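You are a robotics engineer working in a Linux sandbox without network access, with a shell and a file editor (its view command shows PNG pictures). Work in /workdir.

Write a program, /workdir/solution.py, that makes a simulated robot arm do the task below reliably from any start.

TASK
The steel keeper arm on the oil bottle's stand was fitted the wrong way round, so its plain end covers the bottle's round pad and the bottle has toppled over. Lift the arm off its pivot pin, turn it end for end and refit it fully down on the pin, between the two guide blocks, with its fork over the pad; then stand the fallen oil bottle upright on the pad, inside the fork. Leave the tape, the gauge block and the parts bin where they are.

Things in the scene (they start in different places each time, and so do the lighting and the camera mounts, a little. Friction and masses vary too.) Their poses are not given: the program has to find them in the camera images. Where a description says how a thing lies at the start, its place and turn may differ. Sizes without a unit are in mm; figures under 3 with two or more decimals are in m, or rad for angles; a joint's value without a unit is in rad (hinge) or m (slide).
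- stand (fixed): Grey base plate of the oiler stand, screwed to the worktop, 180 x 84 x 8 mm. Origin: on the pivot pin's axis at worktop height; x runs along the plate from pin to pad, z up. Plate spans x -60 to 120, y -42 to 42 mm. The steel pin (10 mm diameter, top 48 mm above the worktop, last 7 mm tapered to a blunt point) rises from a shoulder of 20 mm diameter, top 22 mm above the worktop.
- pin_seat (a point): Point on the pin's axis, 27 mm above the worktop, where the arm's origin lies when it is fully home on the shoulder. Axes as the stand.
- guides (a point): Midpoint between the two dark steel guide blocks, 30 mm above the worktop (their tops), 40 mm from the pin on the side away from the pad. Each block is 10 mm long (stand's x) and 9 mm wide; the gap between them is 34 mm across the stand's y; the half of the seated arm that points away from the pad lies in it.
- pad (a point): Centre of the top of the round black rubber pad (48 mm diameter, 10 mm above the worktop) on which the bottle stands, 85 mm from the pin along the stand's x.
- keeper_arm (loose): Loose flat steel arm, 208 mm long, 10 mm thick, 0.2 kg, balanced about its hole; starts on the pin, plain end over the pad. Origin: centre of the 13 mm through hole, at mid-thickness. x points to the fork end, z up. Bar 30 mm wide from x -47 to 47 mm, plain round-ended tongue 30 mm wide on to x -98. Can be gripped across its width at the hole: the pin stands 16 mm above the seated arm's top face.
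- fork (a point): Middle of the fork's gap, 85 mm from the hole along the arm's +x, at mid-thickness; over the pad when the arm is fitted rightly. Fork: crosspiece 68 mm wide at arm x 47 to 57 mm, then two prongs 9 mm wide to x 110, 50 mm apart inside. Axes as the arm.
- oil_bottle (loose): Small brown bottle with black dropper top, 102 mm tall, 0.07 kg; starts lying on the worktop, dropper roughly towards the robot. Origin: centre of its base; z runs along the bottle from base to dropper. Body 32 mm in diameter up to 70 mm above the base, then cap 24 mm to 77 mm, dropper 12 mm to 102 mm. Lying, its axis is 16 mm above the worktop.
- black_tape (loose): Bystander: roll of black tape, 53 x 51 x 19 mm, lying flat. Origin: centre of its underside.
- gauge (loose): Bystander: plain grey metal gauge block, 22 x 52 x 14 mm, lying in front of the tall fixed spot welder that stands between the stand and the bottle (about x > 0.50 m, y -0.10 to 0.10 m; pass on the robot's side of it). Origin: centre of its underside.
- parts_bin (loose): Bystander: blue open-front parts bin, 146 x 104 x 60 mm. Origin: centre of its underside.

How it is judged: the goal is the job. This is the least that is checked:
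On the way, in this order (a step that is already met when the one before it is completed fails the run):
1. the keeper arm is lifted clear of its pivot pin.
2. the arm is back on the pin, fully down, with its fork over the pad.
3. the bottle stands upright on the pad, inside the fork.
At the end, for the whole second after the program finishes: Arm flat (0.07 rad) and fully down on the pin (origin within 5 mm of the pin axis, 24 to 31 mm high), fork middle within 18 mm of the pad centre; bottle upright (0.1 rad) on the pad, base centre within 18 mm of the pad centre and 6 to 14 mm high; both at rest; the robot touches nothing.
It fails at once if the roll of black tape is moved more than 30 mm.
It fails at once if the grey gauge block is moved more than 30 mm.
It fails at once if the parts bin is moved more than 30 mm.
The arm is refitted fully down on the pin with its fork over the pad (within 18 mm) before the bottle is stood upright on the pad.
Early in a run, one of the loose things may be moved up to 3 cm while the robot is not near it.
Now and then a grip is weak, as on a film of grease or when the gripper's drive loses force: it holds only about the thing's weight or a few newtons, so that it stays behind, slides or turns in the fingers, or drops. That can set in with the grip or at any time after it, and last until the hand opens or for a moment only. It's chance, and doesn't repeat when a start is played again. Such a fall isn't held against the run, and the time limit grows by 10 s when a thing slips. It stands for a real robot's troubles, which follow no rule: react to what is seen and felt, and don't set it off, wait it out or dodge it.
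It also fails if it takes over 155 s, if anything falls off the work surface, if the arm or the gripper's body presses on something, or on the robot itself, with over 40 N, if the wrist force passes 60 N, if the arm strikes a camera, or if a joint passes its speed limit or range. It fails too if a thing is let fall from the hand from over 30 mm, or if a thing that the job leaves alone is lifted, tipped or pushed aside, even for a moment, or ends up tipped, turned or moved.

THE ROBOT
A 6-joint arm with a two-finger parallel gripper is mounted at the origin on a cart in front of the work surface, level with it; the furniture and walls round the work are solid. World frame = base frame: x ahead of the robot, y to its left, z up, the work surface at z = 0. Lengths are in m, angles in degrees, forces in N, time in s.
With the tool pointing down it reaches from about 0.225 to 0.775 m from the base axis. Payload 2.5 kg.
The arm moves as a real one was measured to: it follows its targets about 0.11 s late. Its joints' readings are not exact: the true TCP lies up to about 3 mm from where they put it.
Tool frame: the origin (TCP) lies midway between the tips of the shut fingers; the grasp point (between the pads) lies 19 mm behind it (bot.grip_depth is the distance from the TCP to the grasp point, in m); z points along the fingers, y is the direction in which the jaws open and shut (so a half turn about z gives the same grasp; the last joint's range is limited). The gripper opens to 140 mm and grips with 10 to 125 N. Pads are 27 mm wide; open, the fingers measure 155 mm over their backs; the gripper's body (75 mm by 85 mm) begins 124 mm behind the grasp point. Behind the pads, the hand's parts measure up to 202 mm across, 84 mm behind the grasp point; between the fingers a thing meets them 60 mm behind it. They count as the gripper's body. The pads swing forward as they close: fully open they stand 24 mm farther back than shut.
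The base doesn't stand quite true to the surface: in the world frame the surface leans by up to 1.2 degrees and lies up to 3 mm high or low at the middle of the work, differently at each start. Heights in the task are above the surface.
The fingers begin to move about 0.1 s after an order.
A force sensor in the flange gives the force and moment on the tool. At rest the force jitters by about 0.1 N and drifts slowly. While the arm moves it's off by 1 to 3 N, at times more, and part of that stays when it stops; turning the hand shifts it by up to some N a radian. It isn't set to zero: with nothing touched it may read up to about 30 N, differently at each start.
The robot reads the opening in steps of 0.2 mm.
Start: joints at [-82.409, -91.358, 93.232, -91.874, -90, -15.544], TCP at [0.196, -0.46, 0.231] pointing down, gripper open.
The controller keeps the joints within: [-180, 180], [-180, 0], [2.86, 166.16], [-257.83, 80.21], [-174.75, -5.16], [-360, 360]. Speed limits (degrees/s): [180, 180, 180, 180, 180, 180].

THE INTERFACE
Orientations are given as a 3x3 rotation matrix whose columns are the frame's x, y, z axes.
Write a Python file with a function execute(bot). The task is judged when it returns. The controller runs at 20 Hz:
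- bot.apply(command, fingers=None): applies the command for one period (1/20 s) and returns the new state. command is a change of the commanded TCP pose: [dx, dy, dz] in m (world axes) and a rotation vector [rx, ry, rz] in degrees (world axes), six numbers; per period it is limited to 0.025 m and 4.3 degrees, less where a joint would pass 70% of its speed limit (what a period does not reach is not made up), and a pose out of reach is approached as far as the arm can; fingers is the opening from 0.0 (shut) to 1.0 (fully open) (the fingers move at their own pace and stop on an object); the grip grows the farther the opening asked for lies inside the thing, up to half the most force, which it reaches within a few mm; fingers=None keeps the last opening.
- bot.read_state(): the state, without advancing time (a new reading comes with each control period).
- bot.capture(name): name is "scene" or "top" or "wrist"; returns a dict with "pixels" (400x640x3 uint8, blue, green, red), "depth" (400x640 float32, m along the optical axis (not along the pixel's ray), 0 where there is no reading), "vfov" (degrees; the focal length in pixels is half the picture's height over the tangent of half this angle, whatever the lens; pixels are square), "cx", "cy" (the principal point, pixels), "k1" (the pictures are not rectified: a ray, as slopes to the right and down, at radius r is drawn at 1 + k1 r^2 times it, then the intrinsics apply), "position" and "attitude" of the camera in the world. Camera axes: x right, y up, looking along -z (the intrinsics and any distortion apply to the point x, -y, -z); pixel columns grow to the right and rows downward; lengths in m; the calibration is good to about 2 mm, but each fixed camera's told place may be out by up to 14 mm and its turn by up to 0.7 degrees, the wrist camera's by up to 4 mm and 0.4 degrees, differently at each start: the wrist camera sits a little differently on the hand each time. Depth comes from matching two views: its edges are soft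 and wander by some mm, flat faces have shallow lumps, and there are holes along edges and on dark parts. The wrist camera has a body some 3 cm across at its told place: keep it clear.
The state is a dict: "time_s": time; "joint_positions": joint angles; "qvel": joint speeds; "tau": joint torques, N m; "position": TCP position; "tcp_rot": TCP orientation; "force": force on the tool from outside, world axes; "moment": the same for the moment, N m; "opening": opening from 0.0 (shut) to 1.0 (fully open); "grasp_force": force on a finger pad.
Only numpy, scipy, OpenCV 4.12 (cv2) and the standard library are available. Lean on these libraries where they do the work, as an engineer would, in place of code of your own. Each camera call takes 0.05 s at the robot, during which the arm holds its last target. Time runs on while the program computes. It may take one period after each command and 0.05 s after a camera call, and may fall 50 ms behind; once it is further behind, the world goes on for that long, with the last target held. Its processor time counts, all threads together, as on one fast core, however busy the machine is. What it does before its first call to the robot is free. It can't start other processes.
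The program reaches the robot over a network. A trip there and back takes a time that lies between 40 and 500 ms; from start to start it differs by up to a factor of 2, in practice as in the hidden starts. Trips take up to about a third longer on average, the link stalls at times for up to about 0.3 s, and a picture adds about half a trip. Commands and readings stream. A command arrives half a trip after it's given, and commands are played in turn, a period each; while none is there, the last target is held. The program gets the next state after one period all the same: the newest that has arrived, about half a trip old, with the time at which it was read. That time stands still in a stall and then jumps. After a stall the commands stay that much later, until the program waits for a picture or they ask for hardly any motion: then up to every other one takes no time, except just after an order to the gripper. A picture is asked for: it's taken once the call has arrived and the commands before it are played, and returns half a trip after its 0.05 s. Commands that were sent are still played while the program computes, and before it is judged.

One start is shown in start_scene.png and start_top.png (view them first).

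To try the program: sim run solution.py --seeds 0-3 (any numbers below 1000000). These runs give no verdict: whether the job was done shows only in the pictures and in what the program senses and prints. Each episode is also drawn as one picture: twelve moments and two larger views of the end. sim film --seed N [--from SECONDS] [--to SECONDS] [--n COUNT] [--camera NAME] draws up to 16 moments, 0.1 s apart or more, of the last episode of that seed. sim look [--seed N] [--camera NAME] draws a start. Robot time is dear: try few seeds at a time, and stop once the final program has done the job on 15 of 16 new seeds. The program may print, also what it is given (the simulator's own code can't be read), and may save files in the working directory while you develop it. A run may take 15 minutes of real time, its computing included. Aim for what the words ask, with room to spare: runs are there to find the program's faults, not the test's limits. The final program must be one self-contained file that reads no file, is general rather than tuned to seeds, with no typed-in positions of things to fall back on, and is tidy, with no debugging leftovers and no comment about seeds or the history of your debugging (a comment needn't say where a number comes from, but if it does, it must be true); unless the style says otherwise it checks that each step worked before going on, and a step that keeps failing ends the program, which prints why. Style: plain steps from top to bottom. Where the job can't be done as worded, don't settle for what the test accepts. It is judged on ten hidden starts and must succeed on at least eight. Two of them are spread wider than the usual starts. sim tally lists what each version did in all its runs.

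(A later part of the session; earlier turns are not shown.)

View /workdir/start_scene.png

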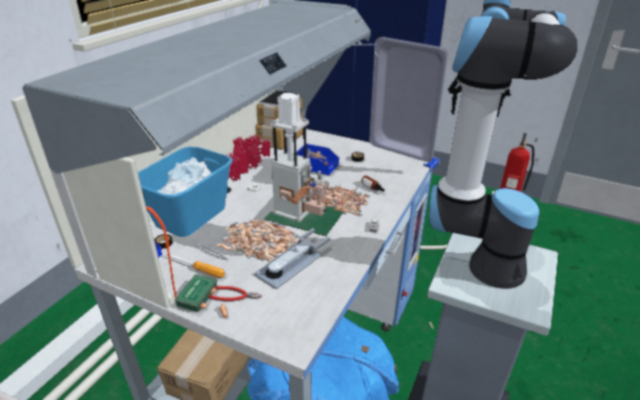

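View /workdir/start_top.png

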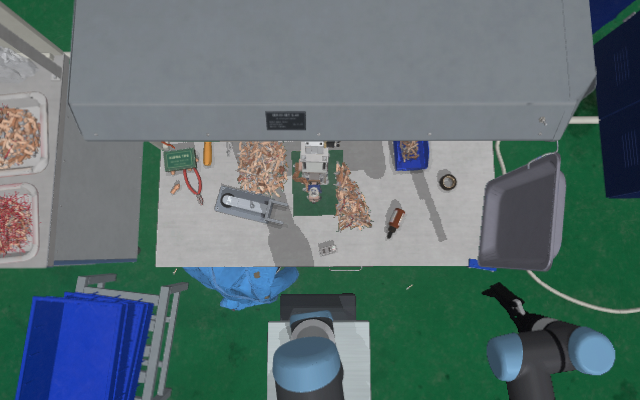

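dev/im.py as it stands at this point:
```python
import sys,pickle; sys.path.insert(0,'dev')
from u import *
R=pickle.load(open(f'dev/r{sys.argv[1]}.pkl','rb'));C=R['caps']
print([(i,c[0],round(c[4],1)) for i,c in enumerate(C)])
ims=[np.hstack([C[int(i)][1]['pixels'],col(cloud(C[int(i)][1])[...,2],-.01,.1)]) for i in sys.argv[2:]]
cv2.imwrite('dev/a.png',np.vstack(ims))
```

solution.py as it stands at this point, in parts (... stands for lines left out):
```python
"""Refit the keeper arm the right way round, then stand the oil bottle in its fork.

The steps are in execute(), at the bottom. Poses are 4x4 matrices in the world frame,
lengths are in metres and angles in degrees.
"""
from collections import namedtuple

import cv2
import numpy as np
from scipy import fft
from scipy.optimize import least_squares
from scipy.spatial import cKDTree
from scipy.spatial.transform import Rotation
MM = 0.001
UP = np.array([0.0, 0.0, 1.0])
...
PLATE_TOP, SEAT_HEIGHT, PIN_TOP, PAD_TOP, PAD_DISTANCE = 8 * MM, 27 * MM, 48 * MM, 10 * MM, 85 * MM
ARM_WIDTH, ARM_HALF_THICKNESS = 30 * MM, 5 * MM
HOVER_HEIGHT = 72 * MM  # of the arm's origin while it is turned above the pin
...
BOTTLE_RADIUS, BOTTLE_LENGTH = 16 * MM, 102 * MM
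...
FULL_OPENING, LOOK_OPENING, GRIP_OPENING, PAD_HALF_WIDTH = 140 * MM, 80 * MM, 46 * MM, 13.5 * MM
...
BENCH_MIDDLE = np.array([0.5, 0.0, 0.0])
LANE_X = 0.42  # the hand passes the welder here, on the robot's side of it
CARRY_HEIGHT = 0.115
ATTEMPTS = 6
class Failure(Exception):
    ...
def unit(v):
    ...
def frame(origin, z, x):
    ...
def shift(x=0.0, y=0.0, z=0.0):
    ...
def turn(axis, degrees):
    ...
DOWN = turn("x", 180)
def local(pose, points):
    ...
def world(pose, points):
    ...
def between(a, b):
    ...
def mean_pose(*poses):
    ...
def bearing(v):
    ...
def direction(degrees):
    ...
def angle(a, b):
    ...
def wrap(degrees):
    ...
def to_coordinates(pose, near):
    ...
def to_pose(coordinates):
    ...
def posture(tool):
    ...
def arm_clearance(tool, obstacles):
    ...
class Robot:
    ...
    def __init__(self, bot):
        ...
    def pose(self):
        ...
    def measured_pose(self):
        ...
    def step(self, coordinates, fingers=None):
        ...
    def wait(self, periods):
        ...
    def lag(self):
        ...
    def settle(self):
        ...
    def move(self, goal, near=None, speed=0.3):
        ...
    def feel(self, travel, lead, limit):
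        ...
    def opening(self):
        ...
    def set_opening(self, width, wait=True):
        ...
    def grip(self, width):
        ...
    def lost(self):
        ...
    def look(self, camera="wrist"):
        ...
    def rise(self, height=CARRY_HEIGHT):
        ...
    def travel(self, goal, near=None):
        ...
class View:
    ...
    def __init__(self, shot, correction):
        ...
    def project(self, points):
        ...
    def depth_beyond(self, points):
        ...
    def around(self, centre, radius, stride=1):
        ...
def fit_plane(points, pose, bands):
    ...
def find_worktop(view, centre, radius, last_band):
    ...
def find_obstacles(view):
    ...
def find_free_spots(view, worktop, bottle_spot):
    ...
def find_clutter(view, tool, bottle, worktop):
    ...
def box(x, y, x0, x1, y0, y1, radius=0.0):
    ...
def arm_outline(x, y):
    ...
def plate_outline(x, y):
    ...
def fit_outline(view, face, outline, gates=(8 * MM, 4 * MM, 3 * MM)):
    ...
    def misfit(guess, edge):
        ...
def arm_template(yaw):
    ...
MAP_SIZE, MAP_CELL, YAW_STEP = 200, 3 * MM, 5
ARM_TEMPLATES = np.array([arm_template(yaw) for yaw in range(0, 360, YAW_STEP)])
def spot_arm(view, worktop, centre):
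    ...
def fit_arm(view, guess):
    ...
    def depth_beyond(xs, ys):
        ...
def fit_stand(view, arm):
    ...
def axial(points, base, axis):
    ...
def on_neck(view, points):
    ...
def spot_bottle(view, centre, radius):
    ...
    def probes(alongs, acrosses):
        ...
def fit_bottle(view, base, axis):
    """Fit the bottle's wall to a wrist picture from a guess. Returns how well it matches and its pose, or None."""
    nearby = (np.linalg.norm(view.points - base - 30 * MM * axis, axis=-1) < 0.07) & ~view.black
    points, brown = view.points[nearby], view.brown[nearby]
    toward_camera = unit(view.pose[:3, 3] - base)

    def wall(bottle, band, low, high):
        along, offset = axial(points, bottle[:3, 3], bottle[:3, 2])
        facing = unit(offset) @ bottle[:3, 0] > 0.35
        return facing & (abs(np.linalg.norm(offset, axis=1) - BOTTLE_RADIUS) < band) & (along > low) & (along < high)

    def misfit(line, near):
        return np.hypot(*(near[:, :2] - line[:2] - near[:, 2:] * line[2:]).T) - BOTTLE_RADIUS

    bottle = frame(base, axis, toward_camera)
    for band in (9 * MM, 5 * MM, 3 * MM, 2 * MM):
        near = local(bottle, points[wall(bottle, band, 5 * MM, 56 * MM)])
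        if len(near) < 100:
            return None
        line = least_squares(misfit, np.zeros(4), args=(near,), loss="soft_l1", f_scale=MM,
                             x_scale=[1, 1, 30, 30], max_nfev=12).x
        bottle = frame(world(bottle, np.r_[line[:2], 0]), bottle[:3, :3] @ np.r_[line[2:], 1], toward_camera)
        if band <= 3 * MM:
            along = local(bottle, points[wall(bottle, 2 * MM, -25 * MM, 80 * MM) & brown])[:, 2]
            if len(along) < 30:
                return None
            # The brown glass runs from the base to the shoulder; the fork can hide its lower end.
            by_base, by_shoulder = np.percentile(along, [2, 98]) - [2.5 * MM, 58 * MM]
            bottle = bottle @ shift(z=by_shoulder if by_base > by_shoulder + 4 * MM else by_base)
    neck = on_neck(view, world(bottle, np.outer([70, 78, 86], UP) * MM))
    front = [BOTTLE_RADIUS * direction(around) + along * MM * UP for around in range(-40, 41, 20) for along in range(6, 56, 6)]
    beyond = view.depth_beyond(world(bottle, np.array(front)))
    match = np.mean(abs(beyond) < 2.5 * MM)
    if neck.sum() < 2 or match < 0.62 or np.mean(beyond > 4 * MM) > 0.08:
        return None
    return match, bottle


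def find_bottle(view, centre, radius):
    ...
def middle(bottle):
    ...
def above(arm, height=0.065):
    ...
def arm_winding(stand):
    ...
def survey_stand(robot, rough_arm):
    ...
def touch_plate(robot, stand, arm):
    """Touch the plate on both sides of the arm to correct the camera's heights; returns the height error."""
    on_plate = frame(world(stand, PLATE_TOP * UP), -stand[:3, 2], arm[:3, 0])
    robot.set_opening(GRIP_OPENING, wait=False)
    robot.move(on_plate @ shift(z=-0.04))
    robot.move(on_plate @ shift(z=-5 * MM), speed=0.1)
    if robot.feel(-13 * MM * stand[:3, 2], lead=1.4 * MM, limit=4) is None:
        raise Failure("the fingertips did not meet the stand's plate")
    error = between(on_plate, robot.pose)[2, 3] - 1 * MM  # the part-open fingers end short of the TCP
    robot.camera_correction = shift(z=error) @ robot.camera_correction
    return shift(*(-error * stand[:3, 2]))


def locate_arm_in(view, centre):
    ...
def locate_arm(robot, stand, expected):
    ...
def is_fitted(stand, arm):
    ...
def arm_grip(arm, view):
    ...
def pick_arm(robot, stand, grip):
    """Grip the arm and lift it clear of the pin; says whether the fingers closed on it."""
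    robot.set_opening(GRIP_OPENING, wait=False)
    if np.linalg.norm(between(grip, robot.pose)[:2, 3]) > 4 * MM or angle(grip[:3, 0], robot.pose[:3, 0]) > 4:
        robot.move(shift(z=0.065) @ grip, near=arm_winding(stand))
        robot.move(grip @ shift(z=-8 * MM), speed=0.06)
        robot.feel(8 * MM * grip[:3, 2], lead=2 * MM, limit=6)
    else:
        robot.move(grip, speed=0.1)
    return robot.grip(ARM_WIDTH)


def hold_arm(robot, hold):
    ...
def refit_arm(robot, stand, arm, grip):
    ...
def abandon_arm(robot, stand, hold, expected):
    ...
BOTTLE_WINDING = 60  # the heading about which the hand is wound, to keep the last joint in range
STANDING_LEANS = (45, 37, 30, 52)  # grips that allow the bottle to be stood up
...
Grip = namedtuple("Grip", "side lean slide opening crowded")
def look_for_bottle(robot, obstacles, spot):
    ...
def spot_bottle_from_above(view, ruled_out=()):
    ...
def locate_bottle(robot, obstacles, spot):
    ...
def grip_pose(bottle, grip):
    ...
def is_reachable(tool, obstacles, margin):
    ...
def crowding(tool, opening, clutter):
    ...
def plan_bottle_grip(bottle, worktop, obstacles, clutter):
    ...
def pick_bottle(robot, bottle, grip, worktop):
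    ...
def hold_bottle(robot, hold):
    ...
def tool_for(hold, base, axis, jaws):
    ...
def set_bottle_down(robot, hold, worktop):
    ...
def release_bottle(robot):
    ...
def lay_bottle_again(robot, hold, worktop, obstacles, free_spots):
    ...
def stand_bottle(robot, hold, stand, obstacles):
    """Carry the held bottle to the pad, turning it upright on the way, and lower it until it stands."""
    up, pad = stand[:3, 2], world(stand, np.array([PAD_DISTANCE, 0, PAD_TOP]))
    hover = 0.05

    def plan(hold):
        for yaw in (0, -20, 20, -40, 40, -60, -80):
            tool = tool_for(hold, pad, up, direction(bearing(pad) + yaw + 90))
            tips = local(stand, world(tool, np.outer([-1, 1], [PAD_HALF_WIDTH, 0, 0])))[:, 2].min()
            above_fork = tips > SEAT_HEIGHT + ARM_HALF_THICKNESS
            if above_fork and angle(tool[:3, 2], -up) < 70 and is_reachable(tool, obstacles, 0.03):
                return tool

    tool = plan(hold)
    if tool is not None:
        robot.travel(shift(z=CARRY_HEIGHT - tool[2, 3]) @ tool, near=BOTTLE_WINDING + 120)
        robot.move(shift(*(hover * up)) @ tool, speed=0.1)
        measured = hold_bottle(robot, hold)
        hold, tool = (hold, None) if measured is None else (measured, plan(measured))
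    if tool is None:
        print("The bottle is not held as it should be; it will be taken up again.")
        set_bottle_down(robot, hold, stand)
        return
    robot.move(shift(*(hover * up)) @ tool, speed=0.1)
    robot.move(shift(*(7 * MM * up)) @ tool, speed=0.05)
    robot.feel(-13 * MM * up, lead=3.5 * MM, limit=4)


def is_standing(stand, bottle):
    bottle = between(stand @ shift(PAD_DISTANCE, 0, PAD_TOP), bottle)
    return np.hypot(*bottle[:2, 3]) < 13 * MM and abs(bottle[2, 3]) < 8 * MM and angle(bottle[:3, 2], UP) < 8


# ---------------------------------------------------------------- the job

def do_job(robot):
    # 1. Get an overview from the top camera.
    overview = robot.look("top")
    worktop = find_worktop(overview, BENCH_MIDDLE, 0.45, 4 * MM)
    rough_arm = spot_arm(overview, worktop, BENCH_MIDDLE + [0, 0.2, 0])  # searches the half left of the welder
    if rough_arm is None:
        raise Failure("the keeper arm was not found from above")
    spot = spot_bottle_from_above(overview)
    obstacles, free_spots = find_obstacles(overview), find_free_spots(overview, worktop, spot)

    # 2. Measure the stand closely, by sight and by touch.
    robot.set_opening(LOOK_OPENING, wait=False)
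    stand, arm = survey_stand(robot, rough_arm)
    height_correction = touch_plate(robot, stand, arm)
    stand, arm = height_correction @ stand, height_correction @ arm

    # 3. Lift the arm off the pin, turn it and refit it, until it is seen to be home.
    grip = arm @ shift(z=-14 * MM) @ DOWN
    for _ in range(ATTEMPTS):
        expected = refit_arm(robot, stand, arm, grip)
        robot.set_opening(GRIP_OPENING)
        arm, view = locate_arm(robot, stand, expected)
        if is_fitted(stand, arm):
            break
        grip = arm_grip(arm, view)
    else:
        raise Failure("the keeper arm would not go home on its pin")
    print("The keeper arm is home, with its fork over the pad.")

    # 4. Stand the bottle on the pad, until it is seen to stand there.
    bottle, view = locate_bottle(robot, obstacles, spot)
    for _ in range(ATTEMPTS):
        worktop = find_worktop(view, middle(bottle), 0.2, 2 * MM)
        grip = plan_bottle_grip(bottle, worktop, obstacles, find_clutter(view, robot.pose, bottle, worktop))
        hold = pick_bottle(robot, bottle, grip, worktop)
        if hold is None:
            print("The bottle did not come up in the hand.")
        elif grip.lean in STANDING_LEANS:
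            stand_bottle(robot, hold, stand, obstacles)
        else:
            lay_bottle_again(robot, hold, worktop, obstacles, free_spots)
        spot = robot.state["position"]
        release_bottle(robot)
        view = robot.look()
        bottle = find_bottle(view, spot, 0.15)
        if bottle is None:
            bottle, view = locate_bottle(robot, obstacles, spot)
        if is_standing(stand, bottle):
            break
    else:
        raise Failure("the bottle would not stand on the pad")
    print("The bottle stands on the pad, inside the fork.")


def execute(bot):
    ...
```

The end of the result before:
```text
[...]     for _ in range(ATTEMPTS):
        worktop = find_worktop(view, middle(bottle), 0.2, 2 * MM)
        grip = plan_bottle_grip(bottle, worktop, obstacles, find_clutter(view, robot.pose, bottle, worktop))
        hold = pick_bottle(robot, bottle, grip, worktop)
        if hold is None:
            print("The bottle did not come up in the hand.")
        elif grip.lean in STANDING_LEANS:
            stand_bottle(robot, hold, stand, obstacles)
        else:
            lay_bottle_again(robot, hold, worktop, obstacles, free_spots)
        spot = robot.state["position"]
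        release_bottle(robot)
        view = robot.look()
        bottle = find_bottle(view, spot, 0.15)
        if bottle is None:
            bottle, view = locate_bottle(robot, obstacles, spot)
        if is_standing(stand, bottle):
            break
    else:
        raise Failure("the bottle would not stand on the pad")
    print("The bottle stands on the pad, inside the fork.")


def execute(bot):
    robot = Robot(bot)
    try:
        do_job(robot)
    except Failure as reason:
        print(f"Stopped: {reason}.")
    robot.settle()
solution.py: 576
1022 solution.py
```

```bash
cd /workdir; python3 - <<'E'
s=open('solution.py').read()
def rep(a,b):
    global s
    assert s.count(a)==1,(a,s.count(a)); s=s.replace(a,b)
rep("The steps are in execute(), at the bottom.","The steps are in do_job(), at the bottom.")
rep('"""Grip the arm and lift it clear of the pin; says whether the fingers closed on it."""','"""Go to the grip, coming down from above unless the fingers are already astride the arm, and close them."""')
rep("correct the camera's heights; returns the height error.","correct the camera's heights. Returns the shift this makes.")
rep('''    robot.move(on_plate @ shift(z=-0.04))
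''','''    robot.move(on_plate @ shift(z=-0.08), near=arm_winding(stand))
''')
rep('''    robot.move(shift(*(7 * MM * up)) @ tool, speed=0.05)
    robot.feel(-13 * MM * up, lead=3.5 * MM, limit=4)''','''    robot.move(shift(*(12 * MM * up)) @ tool, speed=0.05)
    robot.feel(-18 * MM * up, lead=3.5 * MM, limit=4)''')
rep("abs(bottle[2, 3]) < 8 * MM and angle(bottle[:3, 2], UP) < 8","abs(bottle[2, 3]) < 6 * MM and angle(bottle[:3, 2], UP) < 5")
rep('''+ along * MM * UP for around in range(-40, 41, 20) for along''','''+ along * MM * UP
             for around in range(-40, 41, 20) for along''')
rep('''    print("The keeper arm is home, with its fork over the pad.")''','''    report("The keeper arm is home on its pin", stand @ shift(z=SEAT_HEIGHT), arm)''')
rep('''    print("The bottle stands on the pad, inside the fork.")''','''    report("The bottle stands on the pad", stand @ shift(PAD_DISTANCE, 0, PAD_TOP), bottle)''')
rep('''def do_job(robot):''','''def report(result, wanted, seen):
    error = between(wanted, seen)
    print(f"{result}: {np.hypot(*error[:2, 3]) / MM:.1f} mm off centre, {error[2, 3] / MM:+.1f} mm in height, "
          f"leaning {angle(error[:3, 2], UP):.1f} degrees.")


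def do_job(robot):''')
open('solution.py','w').write(s)
E
grep -E '^(def|class|    def) ' solution.py | sort | uniq -d; sed -n '1,/^# ---.*steps: the keeper/p' solution.py
```

```bash
cd /workdir; sim run solution.py --seeds 100-107
```

```text
"""Refit the keeper arm the right way round, then stand the oil bottle in its fork.

The steps are in do_job(), at the bottom. Poses are 4x4 matrices in the world frame,
lengths are in metres and angles in degrees.
"""
from collections import namedtuple

import cv2
import numpy as np
from scipy import fft
from scipy.optimize import least_squares
from scipy.spatial import cKDTree
from scipy.spatial.transform import Rotation

MM = 0.001
UP = np.array([0.0, 0.0, 1.0])

# The stand and the keeper arm
PLATE_TOP, SEAT_HEIGHT, PIN_TOP, PAD_TOP, PAD_DISTANCE = 8 * MM, 27 * MM, 48 * MM, 10 * MM, 85 * MM
ARM_WIDTH, ARM_HALF_THICKNESS = 30 * MM, 5 * MM
HOVER_HEIGHT = 72 * MM  # of the arm's origin while it is turned above the pin
# The bottle
BOTTLE_RADIUS, BOTTLE_LENGTH = 16 * MM, 102 * MM
# The hand
FULL_OPENING, LOOK_OPENING, GRIP_OPENING, PAD_HALF_WIDTH = 140 * MM, 80 * MM, 46 * MM, 13.5 * MM
# The workplace
BENCH_MIDDLE = np.array([0.5, 0.0, 0.0])
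LANE_X = 0.42  # the hand passes the welder here, on the robot's side of it
CARRY_HEIGHT = 0.115
ATTEMPTS = 6


class Failure(Exception):
    """A step cannot be completed."""


# ---------------------------------------------------------------- geometry

def unit(v):
    return v / np.linalg.norm(v, axis=-1, keepdims=True)


def frame(origin, z, x):
    """The pose with this z axis whose x axis lies as near to x as it can."""
    z = unit(np.asarray(z, float))
    y = unit(np.cross(z, x))
    pose = np.eye(4)
    pose[:3] = np.column_stack([np.cross(y, z), y, z, origin])
    return pose


def shift(x=0.0, y=0.0, z=0.0):
    pose = np.eye(4)
    pose[:3, 3] = x, y, z
    return pose


def turn(axis, degrees):
    pose = np.eye(4)
    pose[:3, :3] = Rotation.from_euler(axis, degrees, degrees=True).as_matrix()
    return pose


DOWN = turn("x", 180)


def local(pose, points):
    return (points - pose[:3, 3]) @ pose[:3, :3]


def world(pose, points):
    return points @ pose[:3, :3].T + pose[:3, 3]


def between(a, b):
    """Pose b as seen from pose a."""
    return np.linalg.inv(a) @ b


def mean_pose(*poses):
    total = np.mean(poses, axis=0)
    return frame(total[:3, 3], total[:3, 2], total[:3, 0])


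def bearing(v):
    return np.degrees(np.arctan2(v[1], v[0]))


def direction(degrees):
    return turn("z", degrees)[:3, 0]


def angle(a, b):
    return np.degrees(np.arccos(np.clip(unit(a) @ unit(b), -1, 1)))


def wrap(degrees):
    return (degrees + 180) % 360 - 180


def to_coordinates(pose, near):
    """A tool pose as position, lean from straight down, and heading (wound to lie closest to `near`)."""
    axis = np.cross(-UP, pose[:3, 2])
    lean = axis / max(np.linalg.norm(axis), 1e-12) * angle(-UP, pose[:3, 2])
    heading = bearing(Rotation.from_rotvec(-lean, degrees=True).apply(pose[:3, 0]))
    return np.r_[pose[:3, 3], lean[:2], near + wrap(heading - near)]


def to_pose(coordinates):
    pose = shift(*coordinates[:3])
    pose[:3, :3] = Rotation.from_rotvec([*coordinates[3:5], 0], degrees=True).as_matrix()
    return pose @ turn("z", coordinates[5]) @ DOWN


# ---------------------------------------------------------------- the robot

def posture(tool):
    """Base joint angle and the elbow and wrist points for a tool pose, or None if it is awkward to reach."""
    shoulder, upper_arm, forearm, side, wrist_link, hand = 0.1625, 0.425, 0.3922, 0.1333, 0.0997, 0.3434
    wrist = tool[:3, 3] - hand * tool[:3, 2]
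    radius = np.hypot(*wrist[:2])
    if radius < 0.19:
        return None
    base = bearing(wrist) - np.degrees(np.arcsin(side / radius))
    across = direction(base + 90)
    if abs(across @ tool[:3, 2]) > 0.95:
        return None
    wrist_1 = wrist - wrist_link * unit(np.cross(tool[:3, 2], across))
    forearm_end = wrist_1 - side * across
    chord = forearm_end - shoulder * UP
    span = np.linalg.norm(chord)
    if not 0.17 < span < 0.79:
        return None
    along = (span**2 + upper_arm**2 - forearm**2) / (2 * span)
    elbow = shoulder * UP + along * unit(chord) + np.sqrt(upper_arm**2 - along**2) * np.cross(unit(chord), across)
    return base, elbow, forearm_end, wrist_1, wrist


def arm_clearance(tool, obstacles):
    """Gap between the obstacle points and the forearm, wrist, gripper body and camera, taken as spheres."""
    joints = posture(tool)
    if joints is None:
        return -np.inf
    _, elbow, forearm_end, wrist_1, wrist = joints
    links = [(elbow, forearm_end, 0.055), (forearm_end, wrist_1, 0.06), (wrist_1, wrist, 0.06),
             (wrist, world(tool, -0.15 * UP), 0.05), (world(tool, -0.15 * UP), world(tool, -0.08 * UP), 0.055),
             (wrist, world(tool, np.array([0.084, 0.016, -0.224])), 0.03)]
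    return min(obstacles.query(np.linspace(a, b, 8), distance_upper_bound=0.15)[0].min() - r for a, b, r in links)


class Robot:
    """Keeps track of the commanded tool pose and streams smooth moves to the controller."""

    def __init__(self, bot):
        self.bot = bot
        self.state = bot.read_state()
        self.at = to_coordinates(self.measured_pose(), near=0.0)
        self.camera_correction = np.eye(4)  # in the tool frame
        self.held_width = None

    @property
    def pose(self):
        return to_pose(self.at)

    def measured_pose(self):
        pose = shift(*self.state["position"])
        pose[:3, :3] = self.state["tcp_rot"]
        return pose

    def step(self, coordinates, fingers=None):
        rotation = Rotation.from_matrix(to_pose(coordinates)[:3, :3] @ self.pose[:3, :3].T)
        command = np.r_[coordinates[:3] - self.at[:3], rotation.as_rotvec(degrees=True)]
        self.state = self.bot.apply(command, fingers)
        self.at = coordinates

    def wait(self, periods):
        for _ in range(periods):
            self.step(self.at)

    def lag(self):
        return np.linalg.norm(self.state["position"] - self.at[:3])

    def settle(self):
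        """Wait until the readings show the arm at rest on its target."""
        for _ in range(40):
            self.wait(1)
            if self.lag() < 0.3 * MM and np.abs(self.state["qvel"]).max() < 0.5:
                return
        self.at = to_coordinates(self.measured_pose(), near=self.at[5])

    def move(self, goal, near=None, speed=0.3):
        """Move in a straight line. The move ends early if a held thing is lost."""
        start = self.at
        change = to_coordinates(goal, start[5] if near is None else near) - start
        postures = [posture(to_pose(start + u * change)) for u in np.linspace(0, 1, 7)]
        bases = [p[0] for p in postures if p is not None]
        base_travel = 6 * np.abs(np.diff(bases)).max(initial=0)
        distance, rotation = np.linalg.norm(change[:3]), np.linalg.norm(change[3:])
        cruise = max(distance / speed, rotation / 75, (base_travel + abs(change[5])) / 105, 0.05)
        ramp = min(0.45, 0.15 + cruise)
        rate = np.convolve(np.ones(int(np.ceil(cruise * 20))), np.hanning(int(ramp * 20) + 2)[1:-1])
        for u in np.cumsum(rate) / rate.sum():
            if self.lost():
                return
            self.step(start + u * change)

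    def feel(self, travel, lead, limit):
        """Creep along `travel`. On a force above `limit`, go back to where it began to rise and return it.

        The readings come late, so the target never runs more than `lead` ahead of them: that bounds the force.
        """
        self.settle()
        zero = self.state["force"]
        start, length, stride = self.at, np.linalg.norm(travel), lead / 10
        done, free = 0.0, start[:3]
        for _ in range(int(3 * length / stride) + 60):
            force = self.state["force"] - zero
            if np.linalg.norm(force) > limit:
                self.step(np.r_[free, start[3:]])
                self.wait(12)
                return force
            if np.linalg.norm(force) < limit / 2:
                free = self.state["position"]
            reached = (self.state["position"] - start[:3]) @ travel / length
            if self.lost() or reached > length - 0.3 * MM:
                break
            done = max(done, min(length, done + stride, reached + lead))
            self.step(start + np.r_[travel * done / length, 0, 0, 0])
        return None

    def opening(self):
        return self.state["opening"] * FULL_OPENING

    def set_opening(self, width, wait=True):
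        self.held_width = None
        self.step(self.at, width / FULL_OPENING)
        for _ in range(40 if wait else 0):
            if abs(self.opening() - width) < 1.5 * MM:
                return
            self.wait(1)

    def grip(self, width):
        """Close the fingers and say whether they hold something of about this width. A weak grip is taken anew."""
        self.wait(3)
        before = self.opening()
        for tries_left in (2, 1, 0):
            self.step(self.at, 0.0)
            readings = {}
            for _ in range(50):
                self.wait(1)
                readings[self.state["time_s"]] = self.opening()
                recent = list(readings.values())[-5:]
                if len(recent) == 5 and np.ptp(recent) < 0.5 * MM and recent[-1] < before - 3 * MM:
                    break
            if not -7 * MM < self.opening() - width < 3 * MM:  # the pads give a little
                return False
            if self.state["grasp_force"] > 20 or not tries_left:
                self.held_width = width
                return True
            print("The grip feels weak; gripping again.")
            self.set_opening(before)

    def lost(self):
        return self.held_width is not None and self.opening() < self.held_width - 12 * MM

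    def look(self, camera="wrist"):
        self.wait(5)
        correction = self.pose @ self.camera_correction @ np.linalg.inv(self.pose) if camera == "wrist" else np.eye(4)
        view = View(self.bot.capture(camera), correction)
        self.wait(1)
        return view

    def rise(self, height=CARRY_HEIGHT):
        if self.at[2] < height - 1 * MM:
            self.move(shift(z=height - self.at[2]) @ self.pose, speed=0.2)

    def travel(self, goal, near=None):
        """Move to a pose above the work; if the welder lies on the way, go round it with the tool upright."""
        target = to_coordinates(goal, self.at[5] if near is None else near)
        self.rise()
        if min(self.at[1], target[1]) < 0.14 and max(self.at[1], target[1]) > -0.14:
            for end in (self.at, target):
                waypoint = np.r_[LANE_X, np.clip(end[1], -0.2, 0.2), max(end[2], CARRY_HEIGHT), 0, 0, end[5]]
                self.move(to_pose(waypoint), near=end[5])
        self.move(goal, near=target[5])


# ---------------------------------------------------------------- seeing

class View:
    """One picture as world points, with colour masks."""

    def __init__(self, shot, correction):
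        self.pose = np.eye(4)
        self.pose[:3] = np.column_stack([shot["attitude"], shot["position"]])
        self.pose = correction @ self.pose
        self.depth = np.where(shot["depth"] > 0, shot["depth"], np.nan)
        rows, cols = self.depth.shape
        self.focal = rows / 2 / np.tan(np.radians(shot["vfov"]) / 2)
        self.cx, self.cy, self.k1 = shot["cx"], shot["cy"], shot["k1"]
        u, v = np.meshgrid((np.arange(cols) - self.cx) / self.focal, (np.arange(rows) - self.cy) / self.focal)
        scale, radius_squared = 1.0, u * u + v * v
        for _ in range(4):
            scale = 1 + self.k1 * radius_squared / scale**2
        self.points = world(self.pose, np.stack([u / scale * self.depth, -v / scale * self.depth, -self.depth], -1))
        hue, saturation, value = cv2.split(cv2.cvtColor(shot["pixels"], cv2.COLOR_BGR2HSV))
        self.brown = (hue > 2) & (hue < 16) & (saturation > 115) & (value > 32) & (value < 185)
        self.black = (value < 50) & ~self.brown
        self.dark = (value < 105) & ~self.brown  # black plastic turns grey where it catches the light
        self.grey = (saturation < 60) & (value > 40)

    def project(self, points):
        """Pixel indices (row, column) and depth of world points."""
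        x, y, z = np.moveaxis(local(self.pose, points), -1, 0)
        scale = self.focal * (1 + self.k1 * np.minimum((x * x + y * y) / (z * z), 1.5)) / -z
        rows, cols = self.depth.shape
        pixel = (np.clip(self.cy - y * scale + 0.5, 0, rows - 1).astype(int),
                 np.clip(self.cx + x * scale + 0.5, 0, cols - 1).astype(int))
        return pixel, -z

    def depth_beyond(self, points):
        """How far behind each point the surface seen in its direction lies; NaN without a reading."""
        pixel, depth = self.project(points)
        return self.depth[pixel] - depth

    def around(self, centre, radius, stride=1):
        points = self.points[::stride, ::stride].reshape(-1, 3)
        return points[np.linalg.norm(points - centre, axis=1) < radius]


def fit_plane(points, pose, bands):
    """Move `pose` onto the plane of the points, using those within narrowing bands of it."""
    for band in bands:
        near = points[abs(local(pose, points)[:, 2]) < band]
        if len(near) < 30:
            return None
        normal = np.linalg.eigh(np.cov(near.T))[1][:, 0]
        normal *= np.sign(normal @ pose[:3, 2])
        pose = frame(pose[:3, 3] + normal * (normal @ (near.mean(0) - pose[:3, 3])), normal, pose[:3, 0])
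    return pose


def find_worktop(view, centre, radius, last_band):
    points = view.around(centre, radius, stride=3)
    points = points[abs(points[:, 2]) < 0.04]
    worktop = None
    if len(points) > 100:
        level = np.percentile(points[:, 2], 35)
        worktop = fit_plane(points, shift(centre[0], centre[1], level), (10 * MM, 6 * MM, 4 * MM, last_band, last_band))
    if worktop is None:
        raise Failure("the worktop was not found")
    return worktop


def find_obstacles(view):
    """The tall things on and above the bench, as a tree of points."""
    points = view.points.reshape(-1, 3)
    points = points[(points[:, 0] > 0.31) & (points[:, 0] < 0.8) & (points[:, 2] > 0.08)]
    fifth_neighbour = cKDTree(points).query(points, k=[6])[0][:, 0]
    return cKDTree(points[fifth_neighbour < 12 * MM])


def find_free_spots(view, worktop, bottle_spot):
    """Places on the bench with enough bare worktop round them to lay the bottle down and grip it again."""
    height = cv2.medianBlur(np.float32(np.nan_to_num(local(worktop, view.points)[..., 2])), 5)
    taken = view.points[(abs(height) > 7 * MM) & (height < 0.3) & np.isfinite(view.depth)][:, :2]
    if bottle_spot is not None:
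        taken = taken[np.linalg.norm(taken - bottle_spot[:2], axis=1) > 0.06]
    spots = np.mgrid[LANE_X:0.6:0.02, -0.44:0.45:0.02].reshape(2, -1).T
    room = cKDTree(taken).query(spots)[0]
    return spots[room >= min(0.085, room.max())]


def find_clutter(view, tool, bottle, worktop):
    """The points near the bottle that stand above the worktop, other than the bottle's own and the hand's."""
    along, offset = axial(view.points, bottle[:3, 3], bottle[:3, 2])
    own = (np.linalg.norm(offset, axis=-1) < BOTTLE_RADIUS + 2 * MM) & (along > -3 * MM) & (along < BOTTLE_LENGTH)
    height = local(worktop, view.points)[..., 2]
    in_tool = local(tool, view.points)
    hand = (abs(in_tool[..., 0]) < 0.025) & (in_tool[..., 2] < 5 * MM) & (height > 0.04)
    hidden = cv2.dilate(np.uint8((own & (height > 8 * MM)) | hand), np.ones((13, 13))) > 0
    points = view.points[(height > 8 * MM) & ~hidden]
    return points[np.linalg.norm(points - middle(bottle), axis=1) < 0.17]


def box(x, y, x0, x1, y0, y1, radius=0.0):
    """Signed distance to a rectangle with rounded corners."""
    dx, dy = np.maximum(x0 - x, x - x1) + radius, np.maximum(y0 - y, y - y1) + radius
    return np.hypot(np.maximum(dx, 0), np.maximum(dy, 0)) + np.minimum(np.maximum(dx, dy), 0) - radius


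def arm_outline(x, y):
    y = abs(y)
    return np.minimum.reduce([box(x, y, -0.098, 0.057, -0.015, 0.015, 0.015), box(x, y, 0.0, 0.057, -0.015, 0.015),
                              box(x, y, 0.047, 0.057, -0.034, 0.034), box(x, y, 0.047, 0.110, 0.025, 0.034, 0.0045)])


def plate_outline(x, y):
    return box(x, y, -0.060, 0.120, -0.042, 0.042)


def fit_outline(view, face, outline, gates=(8 * MM, 4 * MM, 3 * MM)):
    """Slide and turn a flat face within its plane until its outline lies on the steps in the depth picture."""
    points = local(face, view.points)
    height, kernel = points[..., 2], np.ones((3, 3), np.uint8)
    beside_lower = cv2.dilate(np.uint8(height < -4 * MM), kernel) > 0
    beside_higher = cv2.dilate(np.uint8(height > 5 * MM), kernel, iterations=3) > 0
    edge = points[(height >= -4 * MM) & beside_lower & ~beside_higher]

    def misfit(guess, edge):
        dx, dy, yaw, swell = guess
        x, y = edge[:, 0] - dx, edge[:, 1] - dy
        return outline(np.cos(yaw) * x + np.sin(yaw) * y, np.cos(yaw) * y - np.sin(yaw) * x) - swell

    guess = np.array([0, 0, 0, -1 * MM])
    for gate in gates:
        near = edge[abs(misfit(guess, edge)) < gate]
        if len(near) < 150:
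            return None
        guess = least_squares(misfit, guess, args=(near,), loss="soft_l1", f_scale=MM,
                              x_scale=[1, 1, 15, 1], max_nfev=12).x
    return face @ shift(guess[0], guess[1]) @ turn("z", np.degrees(guess[2]))


def arm_template(yaw):
    """Spectrum of a filter that rewards a ridge within the arm's outline and penalises one just outside it."""
    x, y = np.meshgrid(*[fft.fftfreq(MAP_SIZE) * MAP_SIZE * MAP_CELL] * 2, indexing="ij")
    c, s, _ = direction(yaw)
    distance = arm_outline(c * x + s * y, c * y - s * x)
    inside, surround = distance < 0, (distance > 3 * MM) & (distance < 14 * MM)
    return fft.rfft2(np.float32(inside / inside.sum() - surround / surround.sum())).conj()


MAP_SIZE, MAP_CELL, YAW_STEP = 200, 3 * MM, 5
ARM_TEMPLATES = np.array([arm_template(yaw) for yaw in range(0, 360, YAW_STEP)])


def spot_arm(view, worktop, centre):
    """Rough pose of the keeper arm: the best match of its outline among the narrow, raised, grey things."""
    cell, half = MAP_CELL, MAP_SIZE // 2
    origin = frame(world(worktop, local(worktop, centre) * [1, 1, 0]), worktop[:3, 2], [1, 0, 0])
    points = local(origin, view.points)
    usable = (abs(points[..., :2]) < half * cell - cell).all(-1) & (points[..., 2] < 0.09) & ~view.black
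    points, grey = points[usable], view.grey[usable]
    index = tuple(np.rint(points[:, :2] / cell + half).astype(int).T)
    height, colour = np.zeros((2, MAP_SIZE, MAP_SIZE), np.float32)
    np.maximum.at(height, index, points[:, 2].astype(np.float32))
    colour[index] = ~grey
    height = cv2.morphologyEx(height, cv2.MORPH_CLOSE, np.ones((3, 3)))
    ridge = cv2.morphologyEx(height, cv2.MORPH_TOPHAT, cv2.getStructuringElement(cv2.MORPH_ELLIPSE, (19, 19)))
    ridge = np.clip(ridge / (15 * MM), 0, 1) * (1 - cv2.blur(colour, (5, 5)))

    match = fft.irfft2(fft.rfft2(ridge) * ARM_TEMPLATES)
    if match.max() < 0.25:
        return None
    yaw, row, column = np.unravel_index(match.argmax(), match.shape)
    arm = shift((row - half) * cell, (column - half) * cell) @ turn("z", yaw * YAW_STEP)
    points = local(arm, points[grey])
    top = np.median(points[arm_outline(points[:, 0], points[:, 1]) < -5 * MM, 2])
    return origin @ arm @ shift(z=top - ARM_HALF_THICKNESS)


def fit_arm(view, guess):
    """The keeper arm's full pose from a wrist picture, starting at a guess; None if it is not there."""
    face = guess @ shift(z=ARM_HALF_THICKNESS)
    points = view.points[view.grey][::2]
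    for bands in ((25 * MM, 12 * MM, 6 * MM, 3 * MM), (4 * MM, 2 * MM)):
        x, y, _ = local(face, points).T
        face = fit_plane(points[(arm_outline(x, y) < -3 * MM) & (np.hypot(x, y) > 12 * MM)], face, bands)
        if face is not None:
            face = fit_outline(view, face, arm_outline)
        if face is None:
            return None

    def depth_beyond(xs, ys):
        return view.depth_beyond(world(face, np.array([(x, y, 0) for x in xs for y in ys]) * MM))

    bar = abs(depth_beyond((-80, -60, -40, -20, 20, 35, 50), (-6, 6))) < 4 * MM
    prongs = abs(depth_beyond((55, 70, 85, 100), (-29.5, 29.5))) < 4 * MM
    fork_gap = depth_beyond((70, 85, 100), (-14, 0, 14)) > 5 * MM
    if min(bar.mean(), prongs.mean(), fork_gap.mean()) < 0.5:
        return None
    return face @ shift(z=-ARM_HALF_THICKNESS)


def fit_stand(view, arm):
    """The stand's pose from its plate, given the arm that sits wrong way round on it."""
    worktop = find_worktop(view, arm[:3, 3], 0.2, 1.5 * MM)
    plate = frame(world(worktop, local(worktop, arm[:3, 3]) * [1, 1, 0] + PLATE_TOP * UP), worktop[:3, 2], -arm[:3, 0])
    plate = fit_outline(view, plate, plate_outline, gates=(5 * MM, 3 * MM, 3 * MM))
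    return None if plate is None else plate @ shift(z=-PLATE_TOP)


def axial(points, base, axis):
    """Distance along an axis, and the offset from it."""
    along = np.sum((points - base) * axis, -1)
    return along, points - base - along[..., None] * axis


def on_neck(view, points):
    """Whether points look like the cap or the dropper: dark, and not seen to be empty space."""
    pixel, depth = view.project(points)
    return view.dark[pixel] & ~(view.depth[pixel] > depth + 14 * MM)


def spot_bottle(view, centre, radius):
    """Guesses at the bottle's base and axis, best first: poses through brown pixels, scored as a black-ended rod."""
    seeds = view.points[view.brown]
    seeds = seeds[(np.linalg.norm(seeds - centre, axis=1) < radius) & (seeds[:, 2] > -0.02) & (seeds[:, 2] < 0.16)]
    seeds = seeds[np.unique(np.rint(seeds / (8 * MM)), axis=0, return_index=True)[1]]
    axes = np.array([UP] + [np.cos(rise) * direction(yaw) + np.sin(rise) * UP
                            for rise in np.radians([-15, 0, 20, 45, 70]) for yaw in range(0, 360, 12)])
    cores = seeds + unit(seeds - view.pose[:3, 3]) * 13 * MM
    base = (cores[:, None, None] - axes[:, None] * np.arange(5, 60, 13)[:, None] * MM).reshape(-1, 3)
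    axis = np.tile(np.repeat(axes, 5, axis=0), (len(cores), 1))
    for along in (70 * MM, 90 * MM):
        keep = on_neck(view, base + along * axis)
        base, axis = base[keep], axis[keep]
    if not len(base):
        return []
    base, axis = base[:, None], axis[:, None]
    side = unit(np.cross(axis, base - view.pose[:3, 3]))

    def probes(alongs, acrosses):
        along, across = np.array([(a, b) for a in alongs for b in acrosses]).T[..., None] * MM
        return base + along * axis + across * side

    pixel, _ = view.project(probes((5, 16, 27, 38, 49), (-8, 0, 8)))
    along, offset = axial(view.points[pixel], base, axis)
    gap = box(along, np.linalg.norm(offset, axis=-1), 0, 0.062, -BOTTLE_RADIUS, BOTTLE_RADIUS)
    body = np.mean(np.nan_to_num(np.exp(-(gap / (7 * MM))**2)) * ~view.black[pixel], 1)
    brown = np.mean(view.brown[view.project(probes((5, 54), (-7, 0, 7)))[0]], 1)
    neck = np.mean(on_neck(view, probes((66, 72, 80, 88, 95), (-2, 2))), 1)
    pixel, depth = view.project(probes((10, 30, 50, 90), (-27, 27)))
    behind = view.depth[pixel] - depth
    free = np.mean((behind > 4 * MM) | (view.dark[pixel] & ~(behind > -0.02)), 1)  # clear, or hidden by the hand
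    score = body * neck * (0.5 + 0.5 * brown) * (0.3 + 0.7 * free)
    base, axis, guesses = base[:, 0], axis[:, 0], []
    while len(guesses) < 4 and score.max() > 0.25:
        best = score.argmax()
        guesses.append((base[best], axis[best]))
        score[(axis @ axis[best] > np.cos(np.radians(15))) & (np.linalg.norm(base - base[best], axis=1) < 0.03)] = 0
    return guesses


def fit_bottle(view, base, axis):
    """Fit the bottle's wall to a wrist picture from a guess. Returns how well it matches and its pose, or None."""
    nearby = (np.linalg.norm(view.points - base - 30 * MM * axis, axis=-1) < 0.07) & ~view.black
    points, brown = view.points[nearby], view.brown[nearby]
    toward_camera = unit(view.pose[:3, 3] - base)

    def wall(bottle, band, low, high):
        along, offset = axial(points, bottle[:3, 3], bottle[:3, 2])
        facing = unit(offset) @ bottle[:3, 0] > 0.35
        return facing & (abs(np.linalg.norm(offset, axis=1) - BOTTLE_RADIUS) < band) & (along > low) & (along < high)

    def misfit(line, near):
        return np.hypot(*(near[:, :2] - line[:2] - near[:, 2:] * line[2:]).T) - BOTTLE_RADIUS

    bottle = frame(base, axis, toward_camera)
    for band in (9 * MM, 5 * MM, 3 * MM, 2 * MM):
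        near = local(bottle, points[wall(bottle, band, 5 * MM, 56 * MM)])
        if len(near) < 100:
            return None
        line = least_squares(misfit, np.zeros(4), args=(near,), loss="soft_l1", f_scale=MM,
                             x_scale=[1, 1, 30, 30], max_nfev=12).x
        bottle = frame(world(bottle, np.r_[line[:2], 0]), bottle[:3, :3] @ np.r_[line[2:], 1], toward_camera)
        if band <= 3 * MM:
            along = local(bottle, points[wall(bottle, 2 * MM, -25 * MM, 80 * MM) & brown])[:, 2]
            if len(along) < 30:
                return None
            # The brown glass runs from the base to the shoulder; the fork can hide its lower end.
            by_base, by_shoulder = np.percentile(along, [2, 98]) - [2.5 * MM, 58 * MM]
            bottle = bottle @ shift(z=by_shoulder if by_base > by_shoulder + 4 * MM else by_base)
    neck = on_neck(view, world(bottle, np.outer([70, 78, 86], UP) * MM))
    front = [BOTTLE_RADIUS * direction(around) + along * MM * UP
             for around in range(-40, 41, 20) for along in range(6, 56, 6)]
    beyond = view.depth_beyond(world(bottle, np.array(front)))
    match = np.mean(abs(beyond) < 2.5 * MM)
    if neck.sum() < 2 or match < 0.62 or np.mean(beyond > 4 * MM) > 0.08:
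        return None
    return match, bottle


def find_bottle(view, centre, radius):
    """The bottle's pose from a wrist picture; None if it is not within `radius` of `centre`."""
    fits = [fit_bottle(view, *guess) for guess in spot_bottle(view, centre, radius)]
    return max(filter(None, fits), key=lambda fit: fit[0], default=(0, None))[1]


def middle(bottle):
    return world(bottle, 35 * MM * UP)


# ---------------------------------------------------------------- steps: the keeper arm
```

```text
seed 100: ran (77.6 s, 1.13 s of it while the program computed)
  peaks (forces smoothed over 0.04 s; joint_speed as a share of its limit): {'wrist_N': 29.75, 'joint_speed': 0.69}
  printed:
    The keeper arm is home on its pin: 0.3 mm off centre, +0.0 mm in height, leaning 0.1 degrees.
    The bottle stands on the pad: 1.0 mm off centre, +1.9 mm in height, leaning 0.7 degrees.
seed 101: ran (70.18 s, 1.36 s of it while the program computed)
  peaks (forces smoothed over 0.04 s; joint_speed as a share of its limit): {'wrist_N': 31.33, 'joint_speed': 0.68}
  printed:
    The keeper arm is home on its pin: 0.5 mm off centre, +0.2 mm in height, leaning 0.0 degrees.
    The bottle stands on the pad: 1.4 mm off centre, +2.2 mm in height, leaning 0.6 degrees.
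seed 102: ran (75.88 s, 1.1 s of it while the program computed)
  peaks (forces smoothed over 0.04 s; joint_speed as a share of its limit): {'wrist_N': 27.7, 'joint_speed': 0.7}
  printed:
    The keeper arm is home on its pin: 0.9 mm off centre, +0.0 mm in height, leaning 0.1 degrees.
    The bottle stands on the pad: 2.0 mm off centre, +1.8 mm in height, leaning 1.7 degrees.
seed 103: ran (79.41 s, 1.18 s of it while the program computed)
  peaks (forces smoothed over 0.04 s; joint_speed as a share of its limit): {'wrist_N': 31.36, 'joint_speed': 0.69}
  printed:
    The keeper arm is home on its pin: 0.3 mm off centre, +0.1 mm in height, leaning 0.1 degrees.
    The bottle stands on the pad: 1.5 mm off centre, +2.7 mm in height, leaning 1.3 degrees.
seed 104: ran (81.43 s, 0.98 s of it while the program computed)
  peaks (forces smoothed over 0.04 s; joint_speed as a share of its limit): {'wrist_N': 25.99, 'joint_speed': 0.69}
  printed:
    The keeper arm is home on its pin: 0.7 mm off centre, -0.1 mm in height, leaning 0.0 degrees.
    The bottle stands on the pad: 1.6 mm off centre, +3.5 mm in height, leaning 2.1 degrees.
seed 105: ran (78.13 s, 1.07 s of it while the program computed)
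  peaks (forces smoothed over 0.04 s; joint_speed as a share of its limit): {'wrist_N': 22.65, 'joint_speed': 0.69}
  printed:
    The keeper arm is home on its pin: 0.2 mm off centre, +0.1 mm in height, leaning 0.1 degrees.
    The bottle stands on the pad: 1.7 mm off centre, +1.8 mm in height, leaning 2.3 degrees.
seed 106: ran (85.45 s, 1.99 s of it while the program computed)
  peaks (forces smoothed over 0.04 s; joint_speed as a share of its limit): {'wrist_N': 24.68, 'joint_speed': 0.41}
  printed:
    The keeper arm is home on its pin: 0.2 mm off centre, -0.2 mm in height, leaning 0.1 degrees.
    The bottle did not come up in the hand.
    The bottle did not come up in the hand.
    The bottle did not come up in the hand.
    The bottle did not come up in the hand.
    The bottle did not come up in the hand.
    The bottle did not come up in the hand.
    Stopped: the bottle would not stand on the pad.
seed 107: ran (77.43 s, 1.07 s of it while the program computed)
  peaks (forces smoothed over 0.04 s; joint_speed as a share of its limit): {'wrist_N': 28.66, 'joint_speed': 0.69}
  printed:
    The keeper arm is home on its pin: 0.9 mm off centre, +0.2 mm in height, leaning 0.1 degrees.
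    The bottle stands on the pad: 1.6 mm off centre, +1.7 mm in height, leaning 1.4 degrees.
seed 100 drawn, picture: /workdir/pics/film_26_100.png
seed 101 drawn, picture: /workdir/pics/film_26_101.png
seed 102 drawn, picture: /workdir/pics/film_26_102.png
seed 103 drawn, picture: /workdir/pics/film_26_103.png
seed 104 drawn, picture: /workdir/pics/film_26_104.png
seed 105 drawn, picture: /workdir/pics/film_26_105.png
seed 106 drawn, picture: /workdir/pics/film_26_106.png
seed 107 drawn, picture: /workdir/pics/film_26_107.png
8 run
```

```bash
cd /workdir; cat solution.py dev/wrap.py > dev/run.py; echo "ATTEMPTS=2" >> dev/run.py; sim run dev/run.py --seeds 106 | tail -22; python3 dev/im.py 12 0 6 7 8
```

View /workdir/dev/a.png

```text
    0.8 spot_bottle_from_above [ 0.41 -0.27  0.01] 
    10.7 survey_stand <[464.64 183.31   4.76] x88.1 z[-0.98 -0.46 57.29]> <[464.5  182.91  31.61] x-93.0 z[-0.78 -0.56 57.29]> <[-0.68 -0.17  0.11] x-0.0 z[-0.11  0.47 57.3 ]>
    17.9 feel [-2.6  -0.62  5.71] went 8.7 of 13.0
    17.9 touch_plate <[ 0.05  0.02 -2.69] x0.0 z[ 0.   0.  57.3]> 
    19.3 grip True 27.1 62.1
    21.6 hold_arm <[  0.27   0.14 -13.11] x-0.2 z[  0.08  -0.3  -57.3 ]> 
    25.6 hold_arm <[  0.13  -0.25 -13.1 ] x-0.1 z[  0.11  -0.19 -57.3 ]> 
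    35.4 feel None went 28.0 of 28.0
    35.4 refit_arm <[464.22 183.11  29.07] x88.1 z[-0.98 -0.46 57.29]> 
    38.8 locate_arm <[464.09 182.9   28.85] x87.9 z[-1.05 -0.53 57.29]>  
    38.8 is_fitted True <[-0.22  0.13 26.79] x-0.2 z[-0.07  0.07 57.3 ]>
    43.3 locate_bottle <[ 472.39 -286.5    12.84] x-106.6 z[-54.31  18.25   0.27]>  
    43.3 plan_bottle_grip [-0.01 -0.01  1.  ] 37 0.0 0.046 False 
    45.4 pick_bottle None 
    50.1 locate_bottle <[ 472.45 -284.81   12.27] x-89.4 z[-55.16  15.49   0.86]>  
    50.1 is_standing False <[-552.52  -23.46    3.84] x-157.0 z[13.66 55.62  1.68]>
    50.1 plan_bottle_grip [-0.01 -0.01  1.  ] 37 0.0 0.046 False 
    52.2 pick_bottle None 
    56.8 locate_bottle <[ 472.94 -285.19   12.69] x-108.1 z[-55.09  15.75  -0.12]>  
    56.8 is_standing False <[-552.88  -23.97    4.26] x-179.2 z[13.92 55.58  0.69]>
seed 106 drawn, picture: /workdir/pics/film_27_106.png
1 run
[(0, 'top', 0.1), (1, 'wrist', 5.8), (2, 'wrist', 9.9), (3, 'wrist', 20.8), (4, 'wrist', 24.9), (5, 'wrist', 38.0), (6, 'wrist', 42.4), (7, 'wrist', 44.7), (8, 'wrist', 47.4), (9, 'wrist', 49.5), (10, 'wrist', 51.5), (11, 'wrist', 54.2), (12, 'wrist', 56.1)]
```

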